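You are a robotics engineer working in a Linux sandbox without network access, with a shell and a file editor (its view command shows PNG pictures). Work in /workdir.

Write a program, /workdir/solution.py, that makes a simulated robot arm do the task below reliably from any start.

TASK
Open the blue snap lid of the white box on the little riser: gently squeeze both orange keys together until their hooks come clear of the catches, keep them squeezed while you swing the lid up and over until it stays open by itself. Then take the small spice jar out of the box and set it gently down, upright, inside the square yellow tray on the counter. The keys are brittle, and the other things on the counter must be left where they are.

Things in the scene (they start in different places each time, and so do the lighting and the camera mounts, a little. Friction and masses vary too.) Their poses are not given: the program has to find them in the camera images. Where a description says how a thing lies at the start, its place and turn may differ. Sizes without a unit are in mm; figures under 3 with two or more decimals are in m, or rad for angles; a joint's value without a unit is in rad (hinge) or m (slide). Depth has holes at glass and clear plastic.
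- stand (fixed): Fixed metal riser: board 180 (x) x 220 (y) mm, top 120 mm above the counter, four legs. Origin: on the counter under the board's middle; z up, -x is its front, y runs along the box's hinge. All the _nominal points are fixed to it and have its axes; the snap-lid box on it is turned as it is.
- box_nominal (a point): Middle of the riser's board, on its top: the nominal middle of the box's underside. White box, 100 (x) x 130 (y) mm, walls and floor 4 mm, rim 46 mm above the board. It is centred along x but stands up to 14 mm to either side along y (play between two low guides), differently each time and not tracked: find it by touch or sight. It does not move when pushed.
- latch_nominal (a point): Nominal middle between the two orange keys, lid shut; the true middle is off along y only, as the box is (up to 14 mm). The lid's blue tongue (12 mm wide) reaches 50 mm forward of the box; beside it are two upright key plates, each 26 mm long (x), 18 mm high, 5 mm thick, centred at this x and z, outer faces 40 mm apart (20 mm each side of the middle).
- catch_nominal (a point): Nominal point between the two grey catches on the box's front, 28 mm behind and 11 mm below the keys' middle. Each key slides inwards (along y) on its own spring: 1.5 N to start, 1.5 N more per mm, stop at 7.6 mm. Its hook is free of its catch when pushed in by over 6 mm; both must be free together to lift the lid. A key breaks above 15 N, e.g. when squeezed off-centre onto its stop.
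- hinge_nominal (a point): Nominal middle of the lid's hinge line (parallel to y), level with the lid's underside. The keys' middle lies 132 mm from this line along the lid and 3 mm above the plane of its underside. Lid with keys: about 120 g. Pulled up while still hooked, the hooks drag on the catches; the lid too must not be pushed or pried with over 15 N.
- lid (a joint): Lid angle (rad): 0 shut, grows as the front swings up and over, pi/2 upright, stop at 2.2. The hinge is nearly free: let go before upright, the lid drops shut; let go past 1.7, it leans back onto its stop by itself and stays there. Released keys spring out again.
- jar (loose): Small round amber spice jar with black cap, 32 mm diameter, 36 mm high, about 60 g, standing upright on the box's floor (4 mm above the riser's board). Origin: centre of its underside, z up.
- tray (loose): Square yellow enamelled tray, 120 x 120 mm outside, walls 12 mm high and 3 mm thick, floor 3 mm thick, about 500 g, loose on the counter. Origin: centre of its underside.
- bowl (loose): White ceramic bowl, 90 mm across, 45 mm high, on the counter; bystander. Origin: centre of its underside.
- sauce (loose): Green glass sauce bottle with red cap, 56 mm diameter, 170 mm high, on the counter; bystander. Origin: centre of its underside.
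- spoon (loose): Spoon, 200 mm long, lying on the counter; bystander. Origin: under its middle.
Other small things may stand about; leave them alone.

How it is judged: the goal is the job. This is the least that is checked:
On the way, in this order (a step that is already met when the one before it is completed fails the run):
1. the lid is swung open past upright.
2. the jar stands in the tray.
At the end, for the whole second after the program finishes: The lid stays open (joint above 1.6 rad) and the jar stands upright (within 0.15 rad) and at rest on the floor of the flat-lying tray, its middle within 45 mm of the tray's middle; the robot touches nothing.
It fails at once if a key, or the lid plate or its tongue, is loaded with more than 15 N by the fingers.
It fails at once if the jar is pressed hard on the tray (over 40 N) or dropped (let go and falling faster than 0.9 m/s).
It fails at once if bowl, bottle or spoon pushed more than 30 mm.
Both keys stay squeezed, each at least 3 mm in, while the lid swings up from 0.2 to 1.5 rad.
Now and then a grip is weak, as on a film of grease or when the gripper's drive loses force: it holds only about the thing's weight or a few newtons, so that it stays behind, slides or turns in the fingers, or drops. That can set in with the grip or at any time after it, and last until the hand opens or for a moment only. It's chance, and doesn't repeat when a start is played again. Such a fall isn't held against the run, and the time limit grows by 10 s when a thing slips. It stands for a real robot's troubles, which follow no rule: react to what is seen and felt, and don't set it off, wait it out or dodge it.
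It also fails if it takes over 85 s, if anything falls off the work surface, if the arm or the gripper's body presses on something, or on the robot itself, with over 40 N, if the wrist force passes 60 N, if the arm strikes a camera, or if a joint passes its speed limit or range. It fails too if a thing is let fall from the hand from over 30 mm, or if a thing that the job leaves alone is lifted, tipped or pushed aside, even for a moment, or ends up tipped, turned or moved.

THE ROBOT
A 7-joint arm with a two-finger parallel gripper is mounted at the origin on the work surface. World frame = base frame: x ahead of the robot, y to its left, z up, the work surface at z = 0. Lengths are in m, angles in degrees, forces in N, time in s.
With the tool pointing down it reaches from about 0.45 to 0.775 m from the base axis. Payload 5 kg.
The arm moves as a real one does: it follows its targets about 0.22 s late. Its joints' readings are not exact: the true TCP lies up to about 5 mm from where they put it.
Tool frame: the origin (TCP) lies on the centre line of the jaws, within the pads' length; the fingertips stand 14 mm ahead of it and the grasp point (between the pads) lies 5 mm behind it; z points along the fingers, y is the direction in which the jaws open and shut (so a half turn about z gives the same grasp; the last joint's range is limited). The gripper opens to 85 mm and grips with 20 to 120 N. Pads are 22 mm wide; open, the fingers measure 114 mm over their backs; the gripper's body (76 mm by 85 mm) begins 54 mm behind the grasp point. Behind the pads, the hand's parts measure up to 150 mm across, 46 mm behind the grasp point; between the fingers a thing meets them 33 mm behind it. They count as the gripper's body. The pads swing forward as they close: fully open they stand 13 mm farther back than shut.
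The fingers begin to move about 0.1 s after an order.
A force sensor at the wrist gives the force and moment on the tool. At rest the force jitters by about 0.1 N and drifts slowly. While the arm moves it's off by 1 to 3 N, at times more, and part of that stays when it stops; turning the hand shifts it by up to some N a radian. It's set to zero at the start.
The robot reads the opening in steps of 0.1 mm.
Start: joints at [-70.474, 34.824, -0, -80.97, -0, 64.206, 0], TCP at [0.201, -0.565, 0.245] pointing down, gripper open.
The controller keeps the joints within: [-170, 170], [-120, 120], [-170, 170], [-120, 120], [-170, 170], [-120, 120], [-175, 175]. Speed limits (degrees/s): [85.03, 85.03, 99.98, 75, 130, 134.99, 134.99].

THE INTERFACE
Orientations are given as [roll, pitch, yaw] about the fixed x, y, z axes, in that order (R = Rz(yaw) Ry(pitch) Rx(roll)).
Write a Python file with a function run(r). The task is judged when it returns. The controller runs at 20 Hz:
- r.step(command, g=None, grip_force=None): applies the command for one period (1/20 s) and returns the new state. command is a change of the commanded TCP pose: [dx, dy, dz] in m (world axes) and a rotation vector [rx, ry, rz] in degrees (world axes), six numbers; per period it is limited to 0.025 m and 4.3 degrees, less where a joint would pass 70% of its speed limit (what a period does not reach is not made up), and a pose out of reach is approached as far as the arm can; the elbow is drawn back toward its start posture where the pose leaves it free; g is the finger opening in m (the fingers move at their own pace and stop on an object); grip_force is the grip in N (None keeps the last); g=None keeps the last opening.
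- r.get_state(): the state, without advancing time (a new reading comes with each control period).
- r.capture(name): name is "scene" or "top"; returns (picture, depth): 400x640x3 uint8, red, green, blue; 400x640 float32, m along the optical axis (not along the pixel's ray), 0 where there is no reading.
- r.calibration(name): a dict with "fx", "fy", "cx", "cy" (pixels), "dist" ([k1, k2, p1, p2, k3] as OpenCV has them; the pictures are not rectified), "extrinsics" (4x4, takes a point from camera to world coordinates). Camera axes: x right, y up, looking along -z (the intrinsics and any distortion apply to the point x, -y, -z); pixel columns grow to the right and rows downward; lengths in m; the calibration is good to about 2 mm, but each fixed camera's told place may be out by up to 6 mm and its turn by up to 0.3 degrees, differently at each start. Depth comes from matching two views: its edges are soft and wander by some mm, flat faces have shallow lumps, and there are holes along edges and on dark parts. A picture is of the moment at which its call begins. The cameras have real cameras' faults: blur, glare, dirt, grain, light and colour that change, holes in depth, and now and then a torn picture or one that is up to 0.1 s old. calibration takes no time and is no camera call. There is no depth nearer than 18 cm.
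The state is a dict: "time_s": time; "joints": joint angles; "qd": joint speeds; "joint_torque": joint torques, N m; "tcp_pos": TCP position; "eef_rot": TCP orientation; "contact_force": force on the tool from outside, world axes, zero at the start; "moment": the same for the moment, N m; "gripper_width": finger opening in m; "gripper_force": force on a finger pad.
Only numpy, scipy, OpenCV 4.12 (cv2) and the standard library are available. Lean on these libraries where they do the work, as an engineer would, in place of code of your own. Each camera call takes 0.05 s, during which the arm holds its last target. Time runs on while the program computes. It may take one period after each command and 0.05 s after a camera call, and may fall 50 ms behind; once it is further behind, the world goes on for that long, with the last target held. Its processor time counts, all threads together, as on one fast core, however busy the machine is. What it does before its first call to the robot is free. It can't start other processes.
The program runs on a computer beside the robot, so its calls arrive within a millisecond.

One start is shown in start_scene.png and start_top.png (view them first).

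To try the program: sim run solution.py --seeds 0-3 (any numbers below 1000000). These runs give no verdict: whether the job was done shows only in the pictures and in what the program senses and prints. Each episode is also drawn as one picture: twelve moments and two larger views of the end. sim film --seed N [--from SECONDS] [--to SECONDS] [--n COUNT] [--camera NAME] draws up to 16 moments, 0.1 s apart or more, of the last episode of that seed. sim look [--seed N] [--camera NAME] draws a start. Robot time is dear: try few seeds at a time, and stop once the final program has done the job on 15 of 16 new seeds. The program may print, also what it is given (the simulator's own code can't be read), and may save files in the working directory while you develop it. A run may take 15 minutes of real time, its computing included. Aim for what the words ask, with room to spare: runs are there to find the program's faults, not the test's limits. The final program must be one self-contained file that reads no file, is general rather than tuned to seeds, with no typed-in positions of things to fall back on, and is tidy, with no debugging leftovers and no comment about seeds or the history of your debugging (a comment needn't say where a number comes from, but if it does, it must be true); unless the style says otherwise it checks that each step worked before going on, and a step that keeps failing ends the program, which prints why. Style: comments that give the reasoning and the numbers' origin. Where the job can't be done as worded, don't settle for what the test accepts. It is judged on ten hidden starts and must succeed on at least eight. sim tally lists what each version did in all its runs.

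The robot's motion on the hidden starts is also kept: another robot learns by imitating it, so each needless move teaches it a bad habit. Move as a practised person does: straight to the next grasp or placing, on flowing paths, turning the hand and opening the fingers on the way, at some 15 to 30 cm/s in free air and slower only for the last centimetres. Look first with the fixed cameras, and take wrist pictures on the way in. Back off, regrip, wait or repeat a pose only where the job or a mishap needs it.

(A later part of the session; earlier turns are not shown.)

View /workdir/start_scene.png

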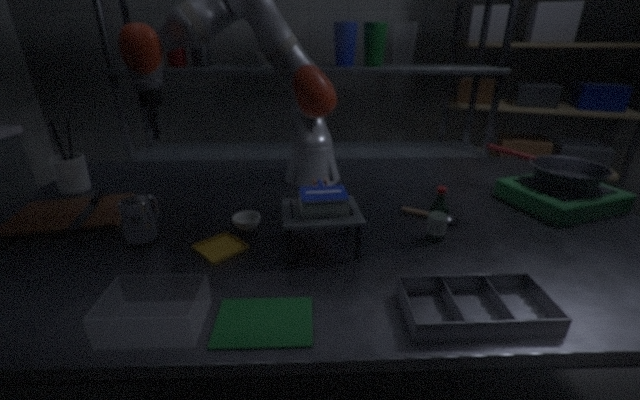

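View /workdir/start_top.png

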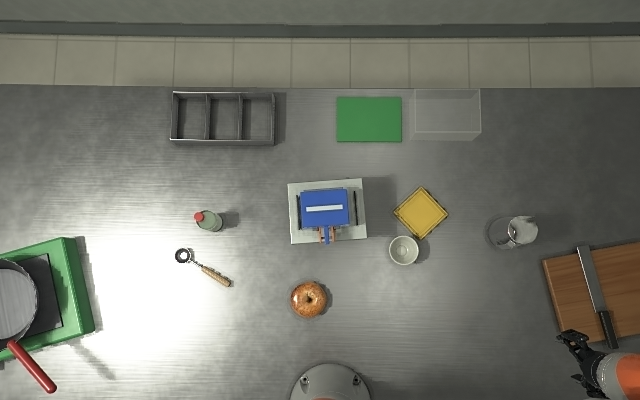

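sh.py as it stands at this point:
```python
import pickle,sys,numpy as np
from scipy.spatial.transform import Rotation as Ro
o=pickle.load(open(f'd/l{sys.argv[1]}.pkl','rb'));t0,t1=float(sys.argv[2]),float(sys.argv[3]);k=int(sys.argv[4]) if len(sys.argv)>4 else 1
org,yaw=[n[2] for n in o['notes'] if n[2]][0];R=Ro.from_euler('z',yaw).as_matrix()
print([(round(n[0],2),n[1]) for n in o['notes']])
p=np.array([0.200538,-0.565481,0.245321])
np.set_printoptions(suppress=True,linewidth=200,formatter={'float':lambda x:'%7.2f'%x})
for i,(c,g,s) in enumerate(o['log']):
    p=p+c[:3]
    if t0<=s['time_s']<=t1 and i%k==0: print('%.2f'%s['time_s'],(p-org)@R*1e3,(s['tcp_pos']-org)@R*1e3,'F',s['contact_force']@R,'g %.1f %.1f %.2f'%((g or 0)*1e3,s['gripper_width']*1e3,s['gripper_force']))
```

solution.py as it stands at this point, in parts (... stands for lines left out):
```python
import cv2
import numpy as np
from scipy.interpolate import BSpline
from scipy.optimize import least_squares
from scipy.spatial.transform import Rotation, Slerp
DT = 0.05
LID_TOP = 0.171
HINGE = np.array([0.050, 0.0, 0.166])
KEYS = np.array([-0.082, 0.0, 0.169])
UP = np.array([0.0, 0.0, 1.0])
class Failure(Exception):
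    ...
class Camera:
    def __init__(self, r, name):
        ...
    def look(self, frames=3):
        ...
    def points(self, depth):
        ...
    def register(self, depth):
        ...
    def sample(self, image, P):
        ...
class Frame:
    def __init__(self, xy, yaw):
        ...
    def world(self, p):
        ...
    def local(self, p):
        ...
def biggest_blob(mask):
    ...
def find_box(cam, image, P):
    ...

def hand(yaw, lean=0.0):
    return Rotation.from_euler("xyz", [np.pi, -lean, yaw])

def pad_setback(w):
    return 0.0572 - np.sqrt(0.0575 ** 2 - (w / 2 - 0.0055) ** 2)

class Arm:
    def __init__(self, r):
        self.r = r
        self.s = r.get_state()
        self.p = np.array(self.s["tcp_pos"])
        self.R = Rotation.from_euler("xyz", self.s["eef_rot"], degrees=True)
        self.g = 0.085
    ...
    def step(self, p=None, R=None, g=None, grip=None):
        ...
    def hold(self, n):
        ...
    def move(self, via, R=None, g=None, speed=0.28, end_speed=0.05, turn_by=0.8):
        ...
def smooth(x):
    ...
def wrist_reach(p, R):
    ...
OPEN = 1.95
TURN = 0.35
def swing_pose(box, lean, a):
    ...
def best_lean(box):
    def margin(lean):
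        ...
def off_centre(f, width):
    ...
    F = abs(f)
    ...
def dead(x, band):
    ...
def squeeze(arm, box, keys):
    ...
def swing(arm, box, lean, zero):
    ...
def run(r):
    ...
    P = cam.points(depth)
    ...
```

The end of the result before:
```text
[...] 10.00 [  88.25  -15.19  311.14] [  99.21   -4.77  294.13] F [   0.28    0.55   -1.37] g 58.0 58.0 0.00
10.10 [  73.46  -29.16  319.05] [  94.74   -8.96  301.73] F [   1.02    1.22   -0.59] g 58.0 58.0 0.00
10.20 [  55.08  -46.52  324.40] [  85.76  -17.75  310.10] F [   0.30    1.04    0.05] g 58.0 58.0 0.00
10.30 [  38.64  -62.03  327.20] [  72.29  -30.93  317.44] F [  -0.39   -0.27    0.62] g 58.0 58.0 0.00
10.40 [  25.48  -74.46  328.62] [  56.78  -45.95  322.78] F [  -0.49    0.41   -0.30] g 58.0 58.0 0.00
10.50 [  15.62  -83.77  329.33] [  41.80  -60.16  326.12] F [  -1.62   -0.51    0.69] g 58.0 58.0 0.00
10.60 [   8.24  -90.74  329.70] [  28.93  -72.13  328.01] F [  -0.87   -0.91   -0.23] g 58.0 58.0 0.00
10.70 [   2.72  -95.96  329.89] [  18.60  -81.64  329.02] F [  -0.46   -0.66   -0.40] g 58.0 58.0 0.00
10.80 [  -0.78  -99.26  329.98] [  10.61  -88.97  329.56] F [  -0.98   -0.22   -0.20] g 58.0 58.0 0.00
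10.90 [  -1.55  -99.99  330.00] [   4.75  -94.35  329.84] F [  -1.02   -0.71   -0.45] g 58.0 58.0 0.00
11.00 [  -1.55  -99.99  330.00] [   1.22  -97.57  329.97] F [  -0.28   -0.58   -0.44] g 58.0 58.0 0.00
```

```bash
cd /workdir; cat > vc.py <<'E'
import pickle,sys,cv2,numpy as np
rows=[]
for k in sys.argv[1:]:
  o=pickle.load(open(f'd/l{k}.pkl','rb'))
  for t,n,(im,d) in o['caps'][3:]:
    c=im[100:300,220:440];dd=d[100:300,220:440]
    dv=cv2.applyColorMap(np.clip((1.25-dd)/0.25*255,0,255).astype('u1'),cv2.COLORMAP_TURBO); dv[dd==0]=0
    x=cv2.resize(np.vstack([c[...,::-1],dv]),None,fx=1.8,fy=1.8,interpolation=cv2.INTER_CUBIC);cv2.putText(x,'%s %.1f'%(k,t),(5,20),0,.6,(0,255,255));rows.append(x)
while len(rows)%5: rows.append(0*rows[0])
cv2.imwrite('a.png',np.vstack([np.hstack(rows[i:i+5]) for i in range(0,len(rows),5)]))
E
python3 vc.py 40738
cat > idf.py <<'E'
import pickle,numpy as np
from scipy.signal import lfilter
from scipy.optimize import least_squares
o=pickle.load(open('d/l40738.pkl','rb'));L=o['log'][:110]
c=np.cumsum([l[0][:3] for l in L],0);m=np.array([l[2]['tcp_pos'] for l in L]);m-=m[0]
def f(p):
    x=lfilter([0,p[2],1-p[2]-p[3],p[3]],[1],c,axis=0)
    for a in p[:2]: x=lfilter([a],[1,a-1],x,axis=0)
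    return (x-m).ravel()
s=least_squares(f,[.4,.7,.5,0]);print(s.x,abs(s.fun).max())
s=least_squares(lambda p:f([p[0],p[0],1,0]),[.4]);print(s.x,abs(s.fun).max())
E
python3 idf.py
```

View /workdir/a.png

View /workdir/pics/film_11_3.png

```text
[0.39315402 0.58844315 0.46590802 0.39824803] 0.00128947128323878
[0.38635618] 0.0016827802224815246
```

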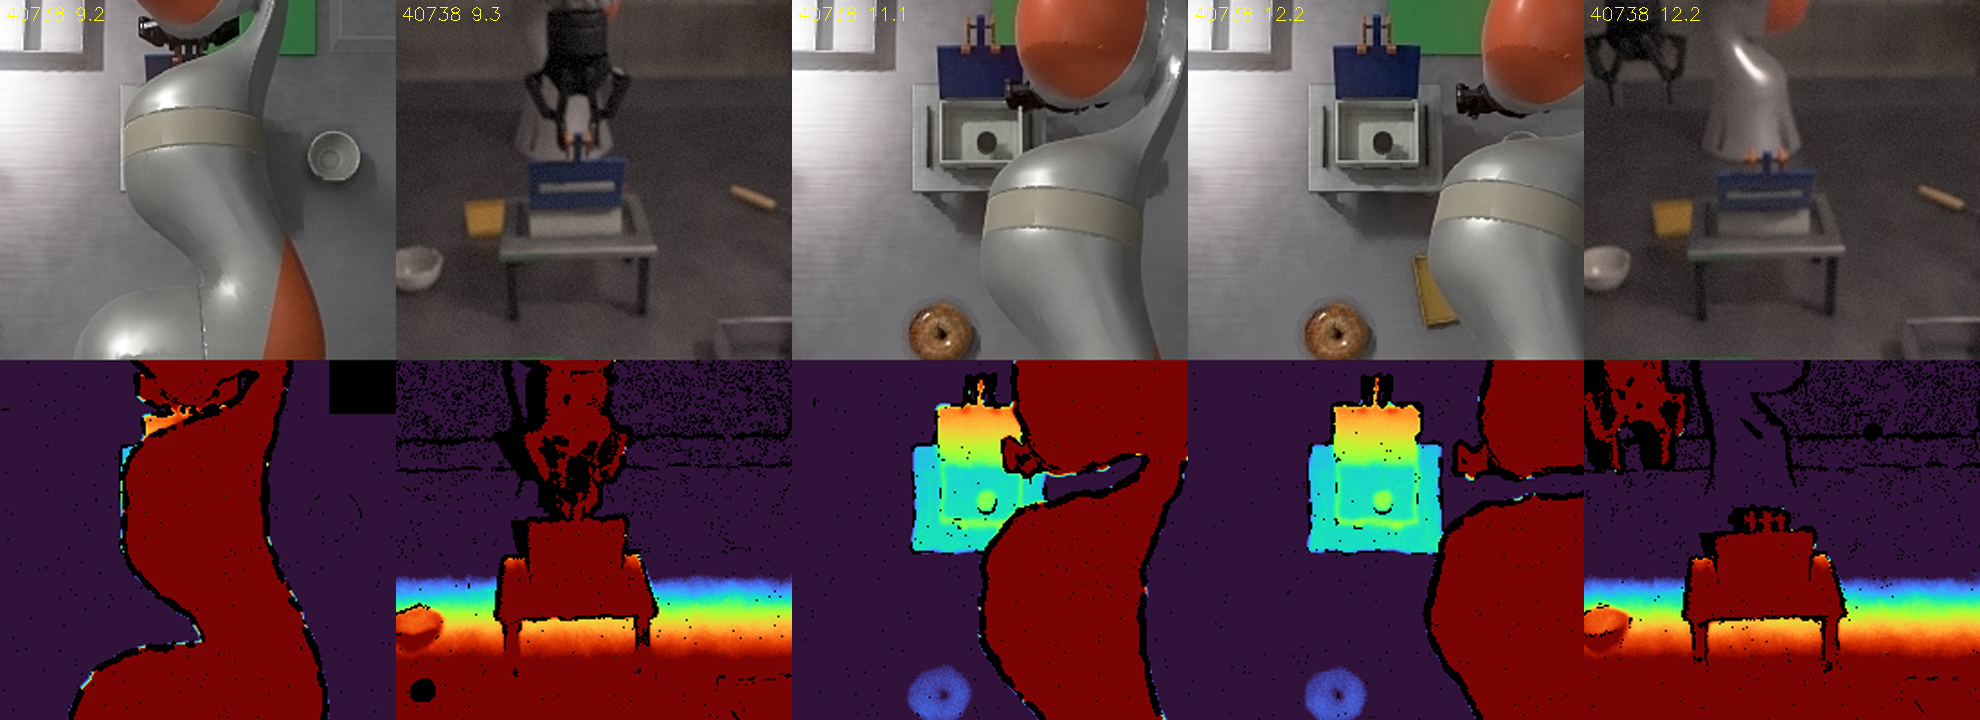

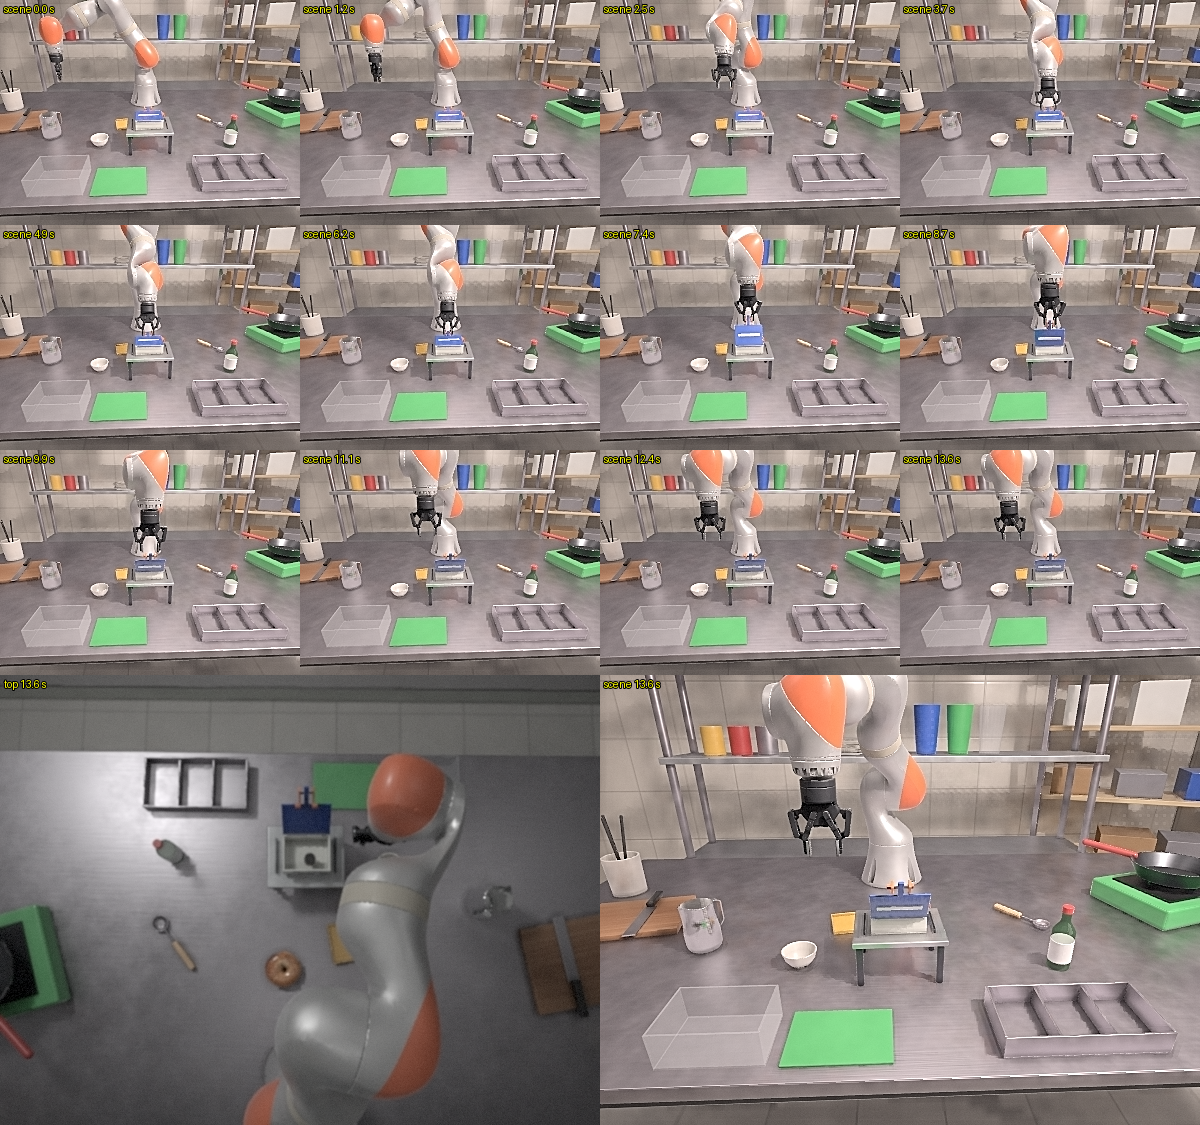

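```bash
cd /workdir; python3 - <<'E'
s=open('solution.py').read()
s=s[:s.index("class Arm:")]
s+='''
SHOULDER = np.array([0, 0, 0.36])
def wrist_of(p, R):
    return p - 0.2855 * R.apply(UP) - SHOULDER

def reach_margin(p, R):
    d = np.linalg.norm(wrist_of(p, R), axis=-1)
    return np.minimum(d - 0.41, 0.81 - d)

def smooth(x):
    x = np.clip(x, 0, 1)
    return x * x * (3 - 2 * x)

def dead(x, band):
    return x - np.clip(x, -band, band)

def plan(points, R0, R1, speed, end_speed, turn):
    k = min(3, len(points) - 1)
    knots = np.r_[[0] * k, np.linspace(0, 1, len(points) - k + 1), [1] * k]
    curve = BSpline(knots, np.array(points), k)(np.linspace(0, 1, 300))
    s = np.r_[0, np.cumsum(np.linalg.norm(np.diff(curve, axis=0), axis=1) + 1e-9)]
    u = np.linspace(0, 1, 200)
    path = np.column_stack([np.interp(u * s[-1], s, c) for c in curve.T])
    spin = (R1 * R0.inv()).as_rotvec()
    share = smooth((u - turn[0]) / (turn[1] - turn[0]))
    w = wrist_of(path, Rotation.from_rotvec(share[:, None] * spin) * R0)
    radius = np.hypot(w[:, 0], w[:, 1])
    allowed = np.clip(radius, np.sqrt(np.maximum(0.417 ** 2 - w[:, 2] ** 2, 0)), np.sqrt(0.803 ** 2 - w[:, 2] ** 2))
    push = w[:, :2] * (allowed / radius - 1)[:, None]
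    path[:, :2] += push
    w[:, :2] += push
    elbow = np.arccos((np.sum(w * w, axis=1) - 0.42 ** 2 - 0.40 ** 2) / (2 * 0.42 * 0.40))
    joints = np.c_[np.arctan2(w[:, 1], w[:, 0]), np.arctan2(allowed, w[:, 2]) - elbow / 2, elbow, share * np.linalg.norm(spin)]
    least_time = np.max(abs(np.diff(joints, axis=0)) / np.radians([50, 48, 44, 55]), axis=1)
    ds = np.linalg.norm(np.diff(path, axis=0), axis=1) + 1e-9
    s = np.cumsum(ds) - ds / 2
    v = np.minimum(np.minimum(speed, ds / (least_time + 1e-9)), end_speed + 3 * (ds.sum() - s))
    v2 = np.r_[0, v * v, 0]
    s = np.r_[0, s, ds.sum()]
    v = np.sqrt(np.min(v2 + 2 * 0.7 * abs(s[:, None] - s), axis=1))[1:-1]
    t = np.r_[0, np.cumsum(ds / v)]
    ticks = np.linspace(0, t[-1], int(np.ceil(t[-1] / DT)) + 1)[1:]
    path = np.column_stack([np.interp(ticks, t, c) for c in path.T])
    return path, Rotation.from_rotvec(np.interp(ticks, t, share)[:, None] * spin) * R0

class Arm:
    def __init__(self, r):
        self.r = r
        self.s = r.get_state()
        self.p, self.R = self.pos, self.rot
        self.g = 0.085
        self.speed = 0.0
        self.forces = [self.force] * 6
    pos = property(lambda self: np.array(self.s["tcp_pos"]))
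    rot = property(lambda self: Rotation.from_euler("xyz", self.s["eef_rot"], degrees=True))
    force = property(lambda self: np.array(self.s["contact_force"]))
    pad_force = property(lambda self: self.s["gripper_force"])
    width = property(lambda self: self.s["gripper_width"])
    def step(self, p=None, R=None, g=None):
        p = self.p if p is None else np.array(p)
        R = self.R if R is None else R
        self.g = self.g if g is None else float(g)
        before = self.pos
        self.s = self.r.step([*(p - self.p), *(R * self.R.inv()).as_rotvec(degrees=True)], self.g, 20)
        self.p, self.R = p, R
        self.speed = np.linalg.norm(self.pos - before) / DT
        self.forces = self.forces[1:] + [self.force]
    def jolt(self):
        return self.force - np.mean(self.forces[:3], axis=0)
    def hold(self, n, g=None):
        for _ in range(n):
            self.step(g=g)
    def halt(self, back=0.0):
        self.step(self.pos + back, self.rot)
    def move(self, via, R=None, g=None, speed=0.28, end_speed=0.05, turn=(0, 0.8), stop=None):
        path, turns = plan([self.p, *via], self.R, self.R if R is None else R, speed, end_speed, turn)
        for p, Rp in zip(path, turns):
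            self.step(p, Rp, g)
            if stop and stop():
                return False
        return True
    def settle(self, speed=0.006):
        for _ in range(20):
            if self.speed < speed:
                break
            self.step()

OPEN = 1.95
TURN = 0.35

def swing_pose(box, lean, a):
    p = box.world(HINGE + Rotation.from_euler("y", a).apply(KEYS - HINGE))
    return p, hand(box.yaw, lean - TURN * (1 - np.exp(-a / TURN)))

def best_lean(box):
    return max(np.radians(np.arange(-15, 22, 2)), key=lambda lean: min(reach_margin(*swing_pose(box, lean, a)) for a in (0, OPEN)))

def off_centre(f, width):
    s = 0.020 - width / 2
    F = abs(f)
    if F > 2600 * max(s, 0) + 1.3:
        e = max((F - 1.3) / 1300 - s, 0)
    else:
        e = min(F / 2600, max(s, F / 1300))
    return np.sign(f) * e

def squeeze(arm, box, keys):
    z = arm.R.apply(UP)
    arm.hold(3)
    zero = np.mean(arm.forces[-3:], axis=0)
    shift = np.zeros(3)
    good = 0
    for i in range(120):
        f = (arm.force - zero) @ box.R
        if arm.pad_force > 0.3:
            want = (arm.pos - keys) @ box.y + off_centre(f[1], arm.width)
            shift[1] += 0.6 * (want - shift[1])
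            shift[::2] += 1.2e-5 * dead(f[::2], 0.3)
        goal = arm.width - 0.0003 - (11.7 - arm.pad_force) / 645
        rate = 0.001 if arm.pad_force < 9 else 0.0006
        if abs(f[1]) > 3.5:
            rate = 0
        g = np.clip(goal, arm.g - rate, arm.g + rate)
        w = min(g - 0.002, 0.044)
        arm.step(keys + box.R @ shift + z * (pad_setback(w) - 1.0e-5 * (44 - w * 1000)), g=g)
        good = good + 1 if arm.pad_force > 11.4 and abs(f[1]) < 0.6 else 0
        if good >= 2:
            return zero, shift[1]
    raise Failure("squeeze")

def swing(arm, box, lean, zero):
    p0, R0 = swing_pose(box, lean, 0)
    shift = arm.p - p0
    g0 = arm.g
    n = 70
    for i in range(1, n + 5):
        a = OPEN * smooth((i / n) ** 1.15)
        p, R = swing_pose(box, lean, a)
        f = arm.force - zero
        radial = p - box.world(HINGE); radial /= np.linalg.norm(radial)
        shift += box.y * 0.08 * (f @ box.y) / 2600 + radial * 3e-5 * dead(f @ radial, 1.0)
        arm.step(p + shift, R, g0 + 0.004 * smooth((a - 0.15) / 0.2))
    while arm.g < 0.058:
        arm.step(g=arm.g + 0.004)

def view_point(cam, target, near, height, gap=0.11):
    cross = cam.t + (target - cam.t) * (cam.t[2] - 0.58) / (cam.t[2] - target[2])
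    mid, aside = np.arctan2(cross[1], cross[0]), np.arcsin(gap / np.hypot(*cross[:2]))
    radius = np.clip(np.hypot(*target[:2]), 0.47, 0.68)
    spots = [np.array([radius * np.cos(a), radius * np.sin(a), height]) for a in (mid - aside, mid + aside)]
    return min(spots, key=lambda p: np.linalg.norm(p - near) + np.linalg.norm(p - target))

def find_tray(image, P):
    yellow = (image[..., :2].min(2) - image[..., 2]) / (image.sum(2) + 20)
    mask = (yellow > 0.08) & (abs(P[..., 2]) < 0.02) & (np.hypot(P[..., 0], P[..., 1]) < 0.85)
    blob = biggest_blob(cv2.morphologyEx(mask.astype(np.uint8), cv2.MORPH_CLOSE, np.ones((3, 3))))
    centre, size, angle = cv2.minAreaRect(P[blob & mask, :2].copy())
    print("tray", np.round(centre, 3), np.round(size, 3))
    return Frame(centre, np.radians(angle))

def jar_in_box(cam, box, image):
    u, v = np.meshgrid(np.arange(-44, 45) * 0.001, np.arange(-58, 59) * 0.001)
    view = cam.sample(image.mean(2), box.world(np.dstack([u, v, np.full_like(u, 0.158)])))
    disc = cv2.circle(np.zeros((41, 41), np.float32), (20, 20), 16, 1, -1)
    score = cv2.matchTemplate(cv2.copyMakeBorder(view, 20, 20, 20, 20, cv2.BORDER_REPLICATE), -disc, cv2.TM_CCOEFF_NORMED)
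    i = np.unravel_index(score.argmax(), score.shape)
    print("jar", u[i], v[i], score[i])
    return box.world([u[i], v[i], 0.124])

def run(r):
    cam = Camera(r, "top")
    image, depth = cam.look()
    cam.register(depth)
    P = cam.points(depth)
    box = find_box(cam, image, P)
    tray = find_tray(image, P)
    lean = best_lean(box)
    print("box", box.origin, np.degrees(box.yaw), np.degrees(lean))
    r.note("box", box)
    arm = Arm(r)
    keys, R0 = swing_pose(box, lean, 0)
    z = R0.apply(UP)
    arm.move([keys - 0.12 * z - 0.1 * box.y, keys - 0.10 * z, keys - 0.04 * z, keys + z * pad_setback(0.044)], R0, 0.058, turn=(0, 0.88))
    arm.settle()
    print("err", (arm.pos - arm.p).round(4))
    r.note("squeeze")
    zero, dy = squeeze(arm, box, keys)
    r.note("swing")
    swing(arm, box, lean, zero)
    r.note("open")
    arm.move([arm.p + 0.02 * UP - 0.02 * box.x, view_point(cam, box.origin + 0.16 * UP, arm.p, 0.28)], hand(box.yaw), 0.054, end_speed=0.3)
    arm.hold(3)
    jar = jar_in_box(cam, box, cam.look(1)[0]) + dy * box.y
    grasp = jar + 0.026 * UP
    arm.move([grasp + 0.11 * UP, grasp + 0.06 * UP, grasp], end_speed=0.03)
    arm.settle(0.02)
    r.note("grip")
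    for _ in range(12):
        arm.step(g=max(arm.g - 0.004, 0.02))
    r.note("carry")
    print("grip", arm.width, arm.pad_force)
    place = tray.origin + 0.029 * UP
    arm.move([grasp + 0.06 * UP, grasp + 0.11 * UP, place + 0.24 * UP, place + 0.08 * UP, place + 0.005 * UP], end_speed=0.008)
    r.note("touch")
    arm.move([place - 0.01 * UP], speed=0.008, stop=lambda: arm.jolt()[2] > 2)
    arm.halt()
    r.note("release")
    arm.hold(2)
    arm.hold(5, 0.055)
    arm.move([arm.p + 0.08 * UP, view_point(cam, place, arm.p, 0.22)], end_speed=0.3)
    arm.hold(4)
    cam.look(1)
'''
open('solution.py','w').write(s)
E
./go 2,4,5,6 | tee out; for k in $(grep -oP 'log \K\d+' out|head -1); do python3 sh.py $k 4.2 22 2| cut -c1-130; done; python3 vc.py $(grep -oP 'log \K\d+' out)
```

```text
seed 2: ran (23.0 s)
  peaks (forces smoothed over 0.04 s; joint_speed as a share of its limit): {'wrist_N': 10.38, 'joint_speed': 0.58}
  printed:
    tray [ 0.318 -0.722] [0.284 0.119]
    box [0.63234558 0.12370226 0.        ] -16.451660621235092 21.0
    err [-0.0001  0.      0.0003]
    jar -0.025 0.0 0.7770794
    grip 0.031339 19.879363775253296
    log 37847 t 21.7
seed 4: ran (22.55 s)
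  peaks (forces smoothed over 0.04 s; joint_speed as a share of its limit): {'wrist_N': 12.27, 'joint_speed': 0.58}
  printed:
    tray [ 0.319 -0.727] [0.261 0.114]
    box [0.57951448 0.03466785 0.        ] -12.33526336943722 11.0
    err [-0.0001  0.      0.0003]
    jar -0.013000000000000001 0.001 0.85510033
    grip 0.031339 19.859817177057266
    log 39734 t 21.25
seed 5: ran (21.2 s)
  peaks (forces smoothed over 0.04 s; joint_speed as a share of its limit): {'wrist_N': 17.88, 'joint_speed': 0.57}
  printed:
    tray [ 0.566 -0.369] [0.13  0.127]
    box [0.50721808 0.09213953 0.        ] 3.7243058702583185 -5.0
    err [0.     0.     0.0003]
    jar -0.028 0.009000000000000001 0.75042737
    grip 0.031339 19.747109413146973
    log 38449 t 19.9
seed 6: ran (22.85 s)
  peaks (forces smoothed over 0.04 s; joint_speed as a share of its limit): {'wrist_N': 8.3, 'joint_speed': 0.59}
  printed:
    tray [ 0.352 -0.712] [0.204 0.105]
    box [0.54676572 0.10211658 0.        ] 18.57804922054607 5.0
    err [-0.      0.      0.0003]
    jar -0.017 -0.01 0.8171902
    grip 0.031339 20.033915787935257
    log 37630 t 21.55
seed 2 drawn, picture: /workdir/pics/film_15_2.png
seed 4 drawn, picture: /workdir/pics/film_15_4.png
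seed 5 drawn, picture: /workdir/pics/film_15_5.png
seed 6 drawn, picture: /workdir/pics/film_15_6.png
4 run
[(0.15, 'box'), (4.2, 'squeeze'), (6.25, 'swing'), (10.35, 'open'), (13.15, 'grip'), (13.75, 'carry'), (18.65, 'touch'), (19.85, '
4.20 [ -81.24    0.00  167.02] [ -81.39   -0.01  167.32] F [  -0.07   -0.04    0.33] g 58.0 58.0 0.00
4.30 [ -81.24    0.00  167.02] [ -81.31   -0.01  167.13] F [   0.21   -0.04    0.31] g 58.0 58.0 0.00
4.40 [ -81.24    0.00  167.02] [ -81.28   -0.00  167.05] F [   0.15    0.21    0.23] g 57.0 58.0 0.00
4.50 [ -81.24    0.00  167.02] [ -81.26   -0.00  167.02] F [   0.18    0.33    0.44] g 55.0 57.0 0.00
4.60 [ -81.24    0.00  167.02] [ -81.25   -0.01  167.01] F [   0.21    0.16    0.41] g 53.0 55.1 0.00
4.70 [ -81.24    0.00  167.02] [ -81.26   -0.00  167.01] F [   0.10    0.12    0.52] g 51.0 53.0 0.00
4.80 [ -81.24    0.00  167.02] [ -81.25   -0.00  167.01] F [   0.19    0.19    0.44] g 49.0 51.1 0.00
4.90 [ -81.24    0.00  167.02] [ -81.25   -0.00  167.01] F [   0.10    0.21    0.33] g 47.0 49.0 0.00
5.00 [ -81.30    0.00  167.17] [ -81.25    0.00  167.01] F [   0.19    0.29    0.45] g 45.0 47.1 0.00
5.10 [ -81.41    0.00  167.45] [ -81.27   -0.00  167.05] F [   0.34    0.16    0.37] g 43.0 45.0 0.00
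5.20 [ -81.51    0.00  167.71] [ -81.33   -0.00  167.22] F [   0.18    0.37    0.22] g 41.0 43.1 0.00
5.30 [ -81.60    0.00  167.96] [ -81.44   -0.10  167.41] F [   0.08   -1.34    0.43] g 39.0 41.0 0.78
5.40 [ -81.69   -0.57  168.18] [ -81.54   -0.26  167.62] F [  -0.31   -2.24    0.81] g 37.0 39.1 1.37
5.50 [ -81.77   -0.80  168.40] [ -81.65   -0.38  167.87] F [  -0.60   -1.01    0.27] g 35.0 37.1 3.21
5.60 [ -81.85   -0.81  168.59] [ -81.74   -0.63  168.10] F [  -0.57   -0.23   -0.07] g 33.0 35.1 4.49
5.70 [ -81.93   -0.74  168.76] [ -81.83   -0.74  168.31] F [  -0.36   -0.12   -0.16] g 31.0 33.2 5.78
5.80 [ -81.99   -0.84  168.91] [ -81.92   -0.77  168.50] F [  -0.31   -0.12   -0.32] g 29.0 31.2 7.06
5.90 [ -82.05   -0.87  169.05] [ -81.99   -0.80  168.67] F [  -0.51    0.07   -0.36] g 27.0 29.2 8.34
6.00 [ -82.11   -0.79  169.16] [ -82.06   -0.83  168.82] F [  -0.51    0.15   -0.43] g 25.0 27.2 9.63
6.10 [ -82.14   -0.79  169.22] [ -82.12   -0.83  168.95] F [  -0.62    0.26   -0.41] g 23.8 25.3 10.91
6.20 [ -82.15   -0.74  169.21] [ -82.16   -0.82  169.06] F [  -0.26    0.28   -0.55] g 23.8 24.1 11.69
6.30 [ -82.15   -0.73  169.25] [ -82.17   -0.80  169.13] F [   0.21    0.07   -0.70] g 23.8 24.0 11.71
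6.40 [ -82.14   -0.72  169.75] [ -82.17   -0.78  169.18] F [   0.20   -0.17   -0.64] g 23.8 24.0 11.71
6.50 [ -82.10   -0.74  170.94] [ -82.19   -0.78  169.38] F [   0.20   -0.38   -1.03] g 23.8 24.0 11.71
6.60 [ -82.02   -0.75  172.89] [ -82.17   -0.78  170.00] F [  -0.10   -0.59   -1.14] g 23.8 24.0 11.71
6.70 [ -81.85   -0.78  175.67] [ -82.13   -0.83  171.21] F [  -0.04    0.02   -1.42] g 23.8 24.0 11.72
6.80 [ -81.54   -0.77  179.27] [ -82.03   -0.89  173.12] F [  -0.61    0.36   -1.33] g 23.8 24.0 11.73
6.90 [ -81.04   -0.76  183.69] [ -81.84   -0.96  175.78] F [  -2.56    0.06   -1.11] g 23.8 24.0 11.75
7.00 [ -80.33   -0.75  188.92] [ -81.54   -1.03  179.23] F [  -3.25    0.17   -1.49] g 23.8 24.0 11.76
7.10 [ -79.29   -0.74  194.92] [ -81.05   -1.08  183.49] F [  -4.62    0.23   -1.22] g 24.3 24.0 11.77
7.20 [ -77.80   -0.72  201.62] [ -80.28   -1.11  188.60] F [  -4.78   -0.03   -1.09] g 25.7 24.3 11.56
7.30 [ -75.74   -0.73  208.94] [ -79.12   -1.10  194.50] F [  -3.44   -0.14   -0.75] g 27.3 25.8 10.65
7.40 [ -72.93   -0.73  216.74] [ -77.50   -1.07  201.12] F [  -2.65   -0.27   -1.24] g 27.8 27.2 9.62
7.50 [ -69.27   -0.76  224.89] [ -75.34   -1.04  208.32] F [  -1.83   -0.50   -1.31] g 27.8 27.8 9.27
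7.60 [ -64.76   -0.81  233.27] [ -72.53   -1.02  216.01] F [  -1.97   -0.91   -0.43] g 27.8 27.8 9.28
7.70 [ -59.38   -0.88  241.75] [ -68.95   -0.99  224.07] F [  -2.85   -0.78   -0.82] g 27.8 27.8 9.29
7.80 [ -53.08   -0.94  250.15] [ -64.52   -0.99  232.36] F [  -3.67   -1.31    0.16] g 27.8 27.8 9.30
7.90 [ -45.92   -1.04  258.35] [ -59.17   -1.05  240.77] F [  -3.82   -2.39    0.14] g 27.8 27.8 9.30
8.00 [ -37.86   -1.18  266.12] [ -52.97   -1.04  249.12] F [  -2.72   -1.66    0.66] g 27.8 27.8 9.30
8.10 [ -28.97   -1.27  273.29] [ -45.86   -1.10  257.25] F [  -1.97   -1.82    1.29] g 27.8 27.8 9.30
8.20 [ -19.36   -1.40  279.73] [ -37.88   -1.18  264.97] F [  -2.02   -1.81    0.37] g 27.8 27.8 9.30
8.30 [  -9.14   -1.50  285.30] [ -29.09   -1.26  272.13] F [  -2.28   -1.30    0.20] g 27.8 27.8 9.30
8.40 [   1.49   -1.59  289.93] [ -19.60   -1.35  278.57] F [  -1.47   -1.51    0.22] g 27.8 27.8 9.30
8.50 [  12.37   -1.70  293.58] [  -9.53   -1.44  284.12] F [  -0.87   -2.30   -0.68] g 27.8 27.8 9.29
8.60 [  23.31   -1.82  296.22] [   0.98   -1.54  288.85] F [  -0.74   -1.72   -0.78] g 27.8 27.8 9.29
8.70 [  34.12   -1.93  297.89] [  11.72   -1.65  292.59] F [  -0.94   -1.75   -0.58] g 27.8 27.8 9.29
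8.80 [  44.60   -2.04  298.64] [  22.53   -1.76  295.34] F [  -0.64   -1.86   -0.02] g 27.8 27.8 9.29
8.90 [  54.58   -2.15  298.58] [  33.22   -1.88  297.12] F [  -0.71   -1.30   -0.69] g 27.8 27.8 9.29
9.00 [  63.89   -2.24  297.82] [  43.59   -2.00  298.00] F [  -1.52   -1.68   -0.86] g 27.8 27.8 9.28
9.10 [  72.38   -2.34  296.55] [  53.47   -2.12  298.06] F [  -0.96   -1.54   -1.09] g 27.8 27.8 9.28
9.20 [  79.93   -2.45  294.91] [  62.71   -2.24  297.44] F [  -0.76   -1.00   -2.20] g 27.8 27.8 9.28
9.30 [  86.41   -2.51  293.07] [  71.14   -2.35  296.29] F [  -0.75   -1.38   -1.53] g 27.8 27.8 9.28
9.40 [  91.77   -2.58  291.31] [  78.66   -2.45  294.87] F [  -1.04   -0.96   -0.75] g 27.8 27.8 9.29
9.50 [  95.92   -2.65  289.79] [  85.16   -2.55  293.13] F [  -0.74   -1.42   -1.12] g 27.8 27.8 9.29
9.60 [  98.76   -2.72  288.63] [  90.51   -2.63  291.45] F [  -0.70   -1.29   -1.37] g 27.8 27.8 9.29
9.70 [ 100.23   -2.80  287.98] [  94.65   -2.71  289.97] F [  -0.69   -0.97   -1.17] g 27.8 27.8 9.29
9.80 [ 100.40   -2.86  287.86] [  97.51   -2.79  288.85] F [  -0.99   -0.87   -1.46] g 27.8 27.8 9.29
9.90 [ 100.37   -2.90  287.80] [  99.06   -2.79  288.19] F [  -1.28   -0.55   -1.76] g 27.8 27.8 9.29
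10.00 [ 100.36   -2.92  287.76] [  99.77   -2.89  287.88] F [  -1.40   -0.40   -1.46] g 31.8 27.8 9.29
10.10 [ 100.36   -2.92  287.76] [  99.92   -2.93  287.57] F [  -2.37   -0.16   -5.30] g 39.8 31.6 6.81
10.20 [ 100.36   -2.92  287.76] [ 100.05   -2.94  287.43] F [  -0.95   -0.42   -2.86] g 47.8 39.4 1.63
10.30 [ 100.36   -2.92  287.76] [ 100.33   -2.92  287.76] F [   0.14   -0.04   -0.22] g 55.8 47.4 0.00
10.40 [  99.26   -2.86  288.75] [ 100.35   -2.92  287.77] F [  -0.04    0.03   -0.25] g 54.0 55.5 0.00
10.50 [  92.69   -1.20  292.35] [  99.92   -2.90  288.07] F [   0.31   -0.12   -0.62] g 54.0 54.7 0.00
10.60 [  79.74    4.39  295.26] [  97.06   -2.29  289.69] F [   0.87   -0.37   -0.27] g 54.0 54.0 0.00
10.70 [  61.12   14.29  296.13] [  89.84    0.45  292.26] F [   1.40    0.41    0.06] g 54.0 54.0 0.00
10.80 [  38.10   27.81  294.89] [  77.35    6.57  294.36] F [   0.98   -0.98    0.79] g 54.0 54.0 0.00
10.90 [  14.96   42.18  292.28] [  59.81   16.45  295.06] F [   0.85   -0.57    1.45] g 54.0 54.0 0.00
11.00 [  -7.90   56.83  288.86] [  39.10   28.85  294.15] F [   0.34   -0.17    0.16] g 54.0 54.0 0.00
11.10 [ -28.14   70.08  285.33] [  17.06   42.55  291.94] F [  -1.04   -0.20    0.24] g 54.0 54.0 0.00
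11.20 [ -42.77   79.79  282.55] [  -4.60   56.30  288.95] F [  -0.41    0.83    0.68] g 54.0 54.0 0.00
11.30 [ -51.87   85.87  280.75] [ -23.49   68.32  285.91] F [  -1.18    0.61    0.17] g 54.0 54.0 0.00
11.40 [ -55.55   88.33  280.00] [ -38.00   77.50  283.35] F [  -0.91    0.48    0.25] g 54.0 54.0 0.00
11.50 [ -55.55   88.33  280.00] [ -47.43   83.39  281.59] F [  -1.09    0.58   -0.41] g 54.0 54.0 0.00
11.65 [ -55.08   86.95  279.68] [ -53.43   87.10  280.46] F [  -0.30    0.14   -0.15] g 54.0 54.0 0.00
11.75 [ -52.58   79.67  277.89] [ -54.56   87.37  280.06] F [   0.03    0.80    0.26] g 54.0 54.0 0.00
11.85 [ -47.97   66.23  273.83] [ -54.01   84.45  279.10] F [  -0.03    0.86    0.52] g 54.0 54.0 0.00
11.95 [ -41.46   47.25  265.82] [ -51.43   76.84  276.89] F [  -0.20    1.41    1.53] g 54.0 54.0 0.00
12.05 [ -34.11   25.84  250.91] [ -46.83   63.88  272.13] F [  -0.29    1.14    0.98] g 54.0 54.0 0.00
12.15 [ -28.68    9.99  229.14] [ -40.60   46.60  262.94] F [   0.26    1.07    0.96] g 54.0 54.0 0.00
12.25 [ -26.22    2.83  207.22] [ -34.30   28.99  247.99] F [   1.27   -0.87    0.67] g 54.0 54.0 0.00
12.35 [ -25.39    0.40  190.09] [ -29.68   15.45  228.96] F [   0.47   -0.81    0.39] g 54.0 54.0 0.00
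12.45 [ -25.12   -0.39  177.25] [ -27.09    7.24  210.00] F [   0.46   -0.58   -0.21] g 54.0 54.0 0.00
12.55 [ -25.03   -0.64  167.69] [ -25.85    2.95  193.65] F [   0.52   -0.85   -0.95] g 54.0 54.0 0.00
12.65 [ -25.01   -0.71  160.58] [ -25.31    0.89  180.53] F [   0.19   -0.32   -0.11] g 54.0 54.0 0.00
12.75 [ -25.00   -0.73  155.29] [ -25.07   -0.02  170.42] F [   0.51    0.44   -0.18] g 54.0 54.0 0.00
12.85 [ -25.00   -0.73  151.37] [ -25.04   -0.45  162.69] F [  -0.25    0.58    0.22] g 54.0 54.0 0.00
12.95 [ -25.00   -0.73  150.00] [ -25.04   -0.58  156.91] F [   0.41   -0.12   -0.20] g 54.0 54.0 0.00
13.05 [ -25.00   -0.73  150.00] [ -25.04   -0.69  153.07] F [   0.19    0.49   -0.50] g 54.0 54.0 0.00
13.15 [ -25.00   -0.73  150.00] [ -25.03   -0.72  151.25] F [   0.18    0.07   -0.06] g 54.0 54.0 0.00
13.25 [ -25.00   -0.73  150.00] [ -25.02   -0.73  150.49] F [  -0.29    0.17    0.26] g 46.0 54.0 0.00
13.35 [ -25.00   -0.73  150.00] [ -25.01   -0.73  150.19] F [  -0.13   -0.06   -0.18] g 38.0 46.2 0.00
13.45 [ -25.00   -0.73  150.00] [ -25.01   -0.73  150.07] F [  -0.25   -0.16    0.08] g 30.0 38.2 0.00
13.55 [ -25.00   -0.73  150.00] [ -24.95   -0.70  150.12] F [  -0.07   -0.04    2.80] g 22.0 31.3 19.84
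13.65 [ -25.00   -0.73  150.00] [ -24.94   -0.70  150.12] F [  -0.51   -0.19    3.16] g 20.0 31.3 19.88
13.75 [ -25.00   -0.73  150.00] [ -24.94   -0.70  150.12] F [  -0.60   -0.14    3.36] g 20.0 31.3 19.88
13.85 [ -25.00   -0.74  156.66] [ -24.99   -0.72  150.24] F [  -0.14   -0.25   -1.03] g 20.0 31.3 19.87
13.95 [ -25.01   -0.99  169.68] [ -25.09   -0.78  152.65] F [  -0.17    0.22   -1.42] g 20.0 31.3 19.87
14.05 [ -25.11   -3.26  189.44] [ -25.09   -0.91  159.73] F [   0.21    0.44   -1.56] g 20.0 31.3 19.87
14.15 [ -25.60  -15.12  212.66] [ -25.06   -1.82  172.68] F [   0.67    0.95   -1.49] g 20.0 31.3 19.87
14.25 [ -26.56  -38.30  227.74] [ -25.09   -6.85  190.82] F [  -0.05    2.02   -0.55] g 20.0 31.3 19.87
14.35 [ -27.66  -64.78  236.25] [ -25.34  -20.04  209.09] F [   0.08    1.23    0.19] g 20.0 31.3 19.87
14.45 [ -28.79  -92.07  241.75] [ -25.88  -40.33  223.24] F [   0.09    0.96    0.56] g 20.0 31.3 19.87
14.55 [ -29.93 -119.63  245.68] [ -26.70  -64.63  233.06] F [  -0.73    0.58   -0.46] g 20.0 31.3 19.87
14.65 [ -31.08 -147.31  248.68] [ -27.69  -90.86  239.74] F [  -0.52    0.90    0.53] g 20.0 31.3 19.87
14.75 [ -32.23 -175.05  251.08] [ -28.77 -117.95  244.44] F [   0.25    0.33    0.48] g 20.0 31.3 19.87
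14.85 [ -33.38 -202.82  253.03] [ -29.89 -145.41  247.89] F [   0.02    0.65   -0.90] g 20.0 31.3 19.87
14.95 [ -34.53 -230.62  254.63] [ -31.04 -173.05  250.53] F [  -0.69   -0.75   -0.13] g 20.0 31.3 19.87
15.05 [ -35.69 -258.43  255.93] [ -32.20 -200.76  252.62] F [  -0.01    0.11   -0.15] g 20.0 31.3 19.87
15.15 [ -36.84 -286.25  256.95] [ -33.36 -228.50  254.30] F [  -0.04    0.66   -0.05] g 20.0 31.3 19.87
15.25 [ -38.00 -314.09  257.72] [ -34.51 -256.27  255.64] F [  -1.32    0.47   -0.89] g 20.0 31.3 19.87
15.35 [ -39.15 -341.92  258.24] [ -35.63 -284.04  256.72] F [  -0.58    0.44    0.29] g 20.0 31.3 19.87
15.45 [ -40.31 -369.77  258.52] [ -36.83 -311.82  257.48] F [  -0.01   -0.10    0.35] g 20.0 31.3 19.87
15.55 [ -41.46 -397.61  258.55] [ -37.98 -339.60  258.02] F [  -0.18    0.35   -0.20] g 20.0 31.3 19.87
15.65 [ -42.61 -425.45  258.34] [ -39.13 -367.39  258.33] F [   0.44    0.58   -0.22] g 20.0 31.3 19.87
15.75 [ -43.77 -453.29  257.88] [ -40.28 -395.18  258.39] F [  -0.47    0.85    0.24] g 20.0 31.3 19.87
15.85 [ -44.92 -481.12  257.14] [ -41.42 -422.97  258.21] F [  -0.27    0.56    0.27] g 20.0 31.3 19.87
15.95 [ -46.08 -508.94  256.11] [ -42.56 -450.77  257.77] F [   1.36    0.38    0.11] g 20.0 31.3 19.87
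16.05 [ -47.23 -536.75  254.77] [ -43.71 -478.56  257.03] F [   0.04    0.14   -0.18] g 20.0 31.3 19.87
16.15 [ -48.38 -564.55  253.09] [ -44.84 -506.36  256.07] F [  -0.38   -0.42   -0.88] g 20.0 31.3 19.87
16.25 [ -49.53 -592.31  251.02] [ -45.97 -534.16  254.78] F [   0.02    0.02   -0.01] g 20.0 31.3 19.87
16.35 [ -50.68 -620.04  248.51] [ -47.11 -561.95  253.13] F [   1.06    0.33    0.54] g 20.0 31.3 19.87
16.45 [ -51.83 -647.72  245.50] [ -48.24 -589.72  251.10] F [  -0.07   -0.05   -0.89] g 20.0 31.3 19.87
16.55 [ -52.98 -675.33  241.88] [ -49.36 -617.46  248.63] F [   0.36   -0.44   -0.62] g 20.0 31.3 19.87
16.65 [ -54.12 -702.82  237.52] [ -50.47 -645.14  245.64] F [   0.40   -0.00   -0.24] g 20.0 31.3 19.87
16.75 [ -55.25 -730.16  232.22] [ -51.60 -672.80  242.04] F [  -0.54   -0.51    0.39] g 20.0 31.3 19.87
16.85 [ -56.37 -757.21  225.64] [ -52.71 -700.34  237.68] F [   0.40   -0.22   -0.15] g 20.0 31.3 19.87
16.95 [ -57.47 -783.74  217.35] [ -53.80 -727.71  232.33] F [   0.65   -0.01    0.10] g 20.0 31.3 19.87
17.05 [ -58.50 -808.56  207.29] [ -54.89 -754.76  225.68] F [   0.17    0.48    0.32] g 20.0 31.3 19.87
17.15 [ -59.45 -831.31  195.14] [ -55.97 -780.94  217.44] F [  -0.75   -0.25   -0.33] g 20.0 31.3 19.87
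17.25 [ -60.31 -852.18  179.98] [ -57.03 -805.65  207.37] F [   0.07    0.28   -0.13] g 20.0 31.3 19.87
17.35 [ -61.09 -871.05  160.20] [ -58.02 -828.60  195.00] F [  -0.52    1.03   -0.08] g 20.0 31.3 19.87
17.45 [ -61.69 -885.40  136.39] [ -58.93 -849.67  179.36] F [   0.23    0.12   -0.52] g 20.0 31.3 19.87
17.55 [ -62.05 -894.03  111.14] [ -59.81 -867.83  159.78] F [   0.29   -0.44    0.64] g 20.0 31.3 19.87
17.65 [ -62.20 -897.72   90.80] [ -60.64 -881.63  137.11] F [  -0.00   -1.34    0.15] g 20.0 31.3 19.87
17.75 [ -62.26 -899.18   75.52] [ -61.36 -890.45  114.55] F [  -0.39   -1.31   -2.48] g 20.0 31.3 19.87
17.85 [ -62.28 -899.76   64.16] [ -61.82 -895.37   95.03] F [  -0.39   -0.14   -0.77] g 20.0 31.3 19.87
17.95 [ -62.29 -899.99   55.61] [ -62.05 -897.90   79.49] F [  -0.12   -0.34   -0.96] g 20.0 31.3 19.87
18.05 [ -62.30 -900.07   49.43] [ -62.21 -899.09   67.30] F [   0.27   -0.14   -0.52] g 20.0 31.3 19.87
18.15 [ -62.30 -900.10   44.68] [ -62.27 -899.64   58.15] F [   0.24    0.12   -1.30] g 20.0 31.3 19.87
18.25 [ -62.30 -900.11   41.44] [ -62.31 -899.90   51.28] F [   0.14    0.47   -0.39] g 20.0 31.3 19.87
18.35 [ -62.30 -900.12   38.83] [ -62.32 -900.01   46.20] F [   0.40    0.15   -0.58] g 20.0 31.3 19.87
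18.45 [ -62.30 -900.12   37.22] [ -62.33 -900.05   42.38] F [  -0.05    0.39   -0.56] g 20.0 31.3 19.87
18.55 [ -62.30 -900.12   35.61] [ -62.33 -900.07   39.68] F [  -0.24    0.48   -1.10] g 20.0 31.3 19.87
18.65 [ -62.30 -900.12   34.00] [ -62.32 -900.09   37.62] F [   0.06    0.18   -0.43] g 20.0 31.3 19.87
18.75 [ -62.30 -900.12   33.22] [ -62.32 -900.10   35.85] F [   0.06    0.22   -0.59] g 20.0 31.3 19.87
18.85 [ -62.30 -900.12   32.43] [ -62.32 -900.10   34.47] F [   0.19    0.40   -0.53] g 20.0 31.3 19.87
18.95 [ -62.30 -900.12   31.64] [ -62.32 -900.10   33.42] F [  -0.05    0.60   -0.55] g 20.0 31.3 19.87
19.05 [ -62.30 -900.12   30.85] [ -62.32 -900.10   32.53] F [  -0.25    0.25   -0.57] g 20.0 31.3 19.87
19.15 [ -62.30 -900.12   30.06] [ -62.31 -900.10   31.70] F [  -0.14    0.25   -0.37] g 20.0 31.3 19.87
19.25 [ -62.30 -900.12   29.27] [ -62.31 -900.11   30.90] F [  -0.17    0.25   -0.34] g 20.0 31.3 19.87
19.35 [ -62.30 -900.12   28.48] [ -62.31 -900.11   30.10] F [  -0.01    0.12   -0.41] g 20.0 31.3 19.87
19.45 [ -62.30 -900.12   27.69] [ -62.32 -900.11   29.31] F [   0.15    0.36   -0.52] g 20.0 31.3 19.87
19.55 [ -62.30 -900.12   26.89] [ -62.31 -900.10   28.51] F [  -0.07    0.22   -0.56] g 20.0 31.3 19.87
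19.65 [ -62.30 -900.12   26.10] [ -62.32 -900.11   27.72] F [  -0.05    0.20   -0.55] g 20.0 31.3 19.87
19.75 [ -62.30 -900.12   25.31] [ -62.31 -900.11   26.93] F [  -0.11    0.10   -0.40] g 20.0 31.3 19.87
19.85 [ -62.31 -900.10   26.55] [ -62.20 -900.23   26.46] F [  -0.78    0.94    9.80] g 20.0 31.3 20.77
19.95 [ -62.31 -900.10   26.55] [ -62.11 -900.34   26.49] F [  -0.18    0.59    7.50] g 20.0 31.3 20.56
20.05 [ -62.31 -900.10   26.55] [ -62.16 -900.30   26.57] F [   0.31   -0.33    3.38] g 55.0 31.3 20.20
20.15 [ -62.31 -900.10   26.55] [ -62.30 -900.11   26.43] F [  -0.04    0.16   -0.22] g 55.0 44.5 0.00
20.25 [ -62.31 -900.09   28.13] [ -62.31 -900.10   26.50] F [  -0.02    0.16    0.00] g 55.0 54.9 0.00
20.35 [ -62.39 -899.66   36.02] [ -62.35 -900.05   27.06] F [   0.02   -0.11   -0.81] g 55.0 55.1 0.00
20.45 [ -62.78 -897.42   50.45] [ -62.42 -899.82   30.51] F [   0.04   -0.04   -0.87] g 55.0 55.1 0.00
20.55 [ -63.84 -891.30   70.85] [ -62.60 -898.81   38.88] F [   0.11   -0.20   -1.49] g 55.0 55.1 0.00
20.65 [ -65.78 -880.13   95.04] [ -63.07 -895.81   52.98] F [  -0.18    0.38   -1.08] g 55.0 55.1 0.00
20.75 [ -68.16 -866.37  117.60] [ -63.98 -889.41   72.25] F [   0.17    0.30   -0.23] g 55.0 55.1 0.00
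20.85 [ -70.91 -850.55  139.18] [ -65.46 -879.45   93.96] F [   0.15   -0.77   -0.12] g 55.0 55.1 0.00
20.95 [ -73.95 -833.04  160.04] [ -67.51 -866.56  115.94] F [   0.59   -0.85    0.10] g 55.0 55.1 0.00
21.05 [ -77.17 -814.49  179.96] [ -70.02 -851.30  137.52] F [  -0.22    0.36    0.97] g 55.0 55.1 0.00
21.15 [ -80.19 -797.11  197.19] [ -72.89 -834.31  158.36] F [  -0.59   -0.83    0.23] g 55.0 55.1 0.00
21.25 [ -82.44 -784.11  209.39] [ -75.90 -816.75  177.71] F [  -1.02    0.91    0.38] g 55.0 55.1 0.00
21.35 [ -83.88 -775.83  216.91] [ -78.76 -800.81  193.90] F [  -0.28    0.94    0.92] g 55.0 55.1 0.00
21.45 [ -84.48 -772.37  220.00] [ -81.13 -788.18  205.94] F [  -0.60    0.62    0.98] g 55.0 55.1 0.00
21.55 [ -84.48 -772.37  220.00] [ -82.79 -779.78  213.64] F [   0.03    1.05    0.50] g 55.0 55.1 0.00
21.65 [ -84.48 -772.37  220.00] [ -83.71 -775.47  217.43] F [  -0.38    0.37    0.65] g 55.0 55.1 0.00
```

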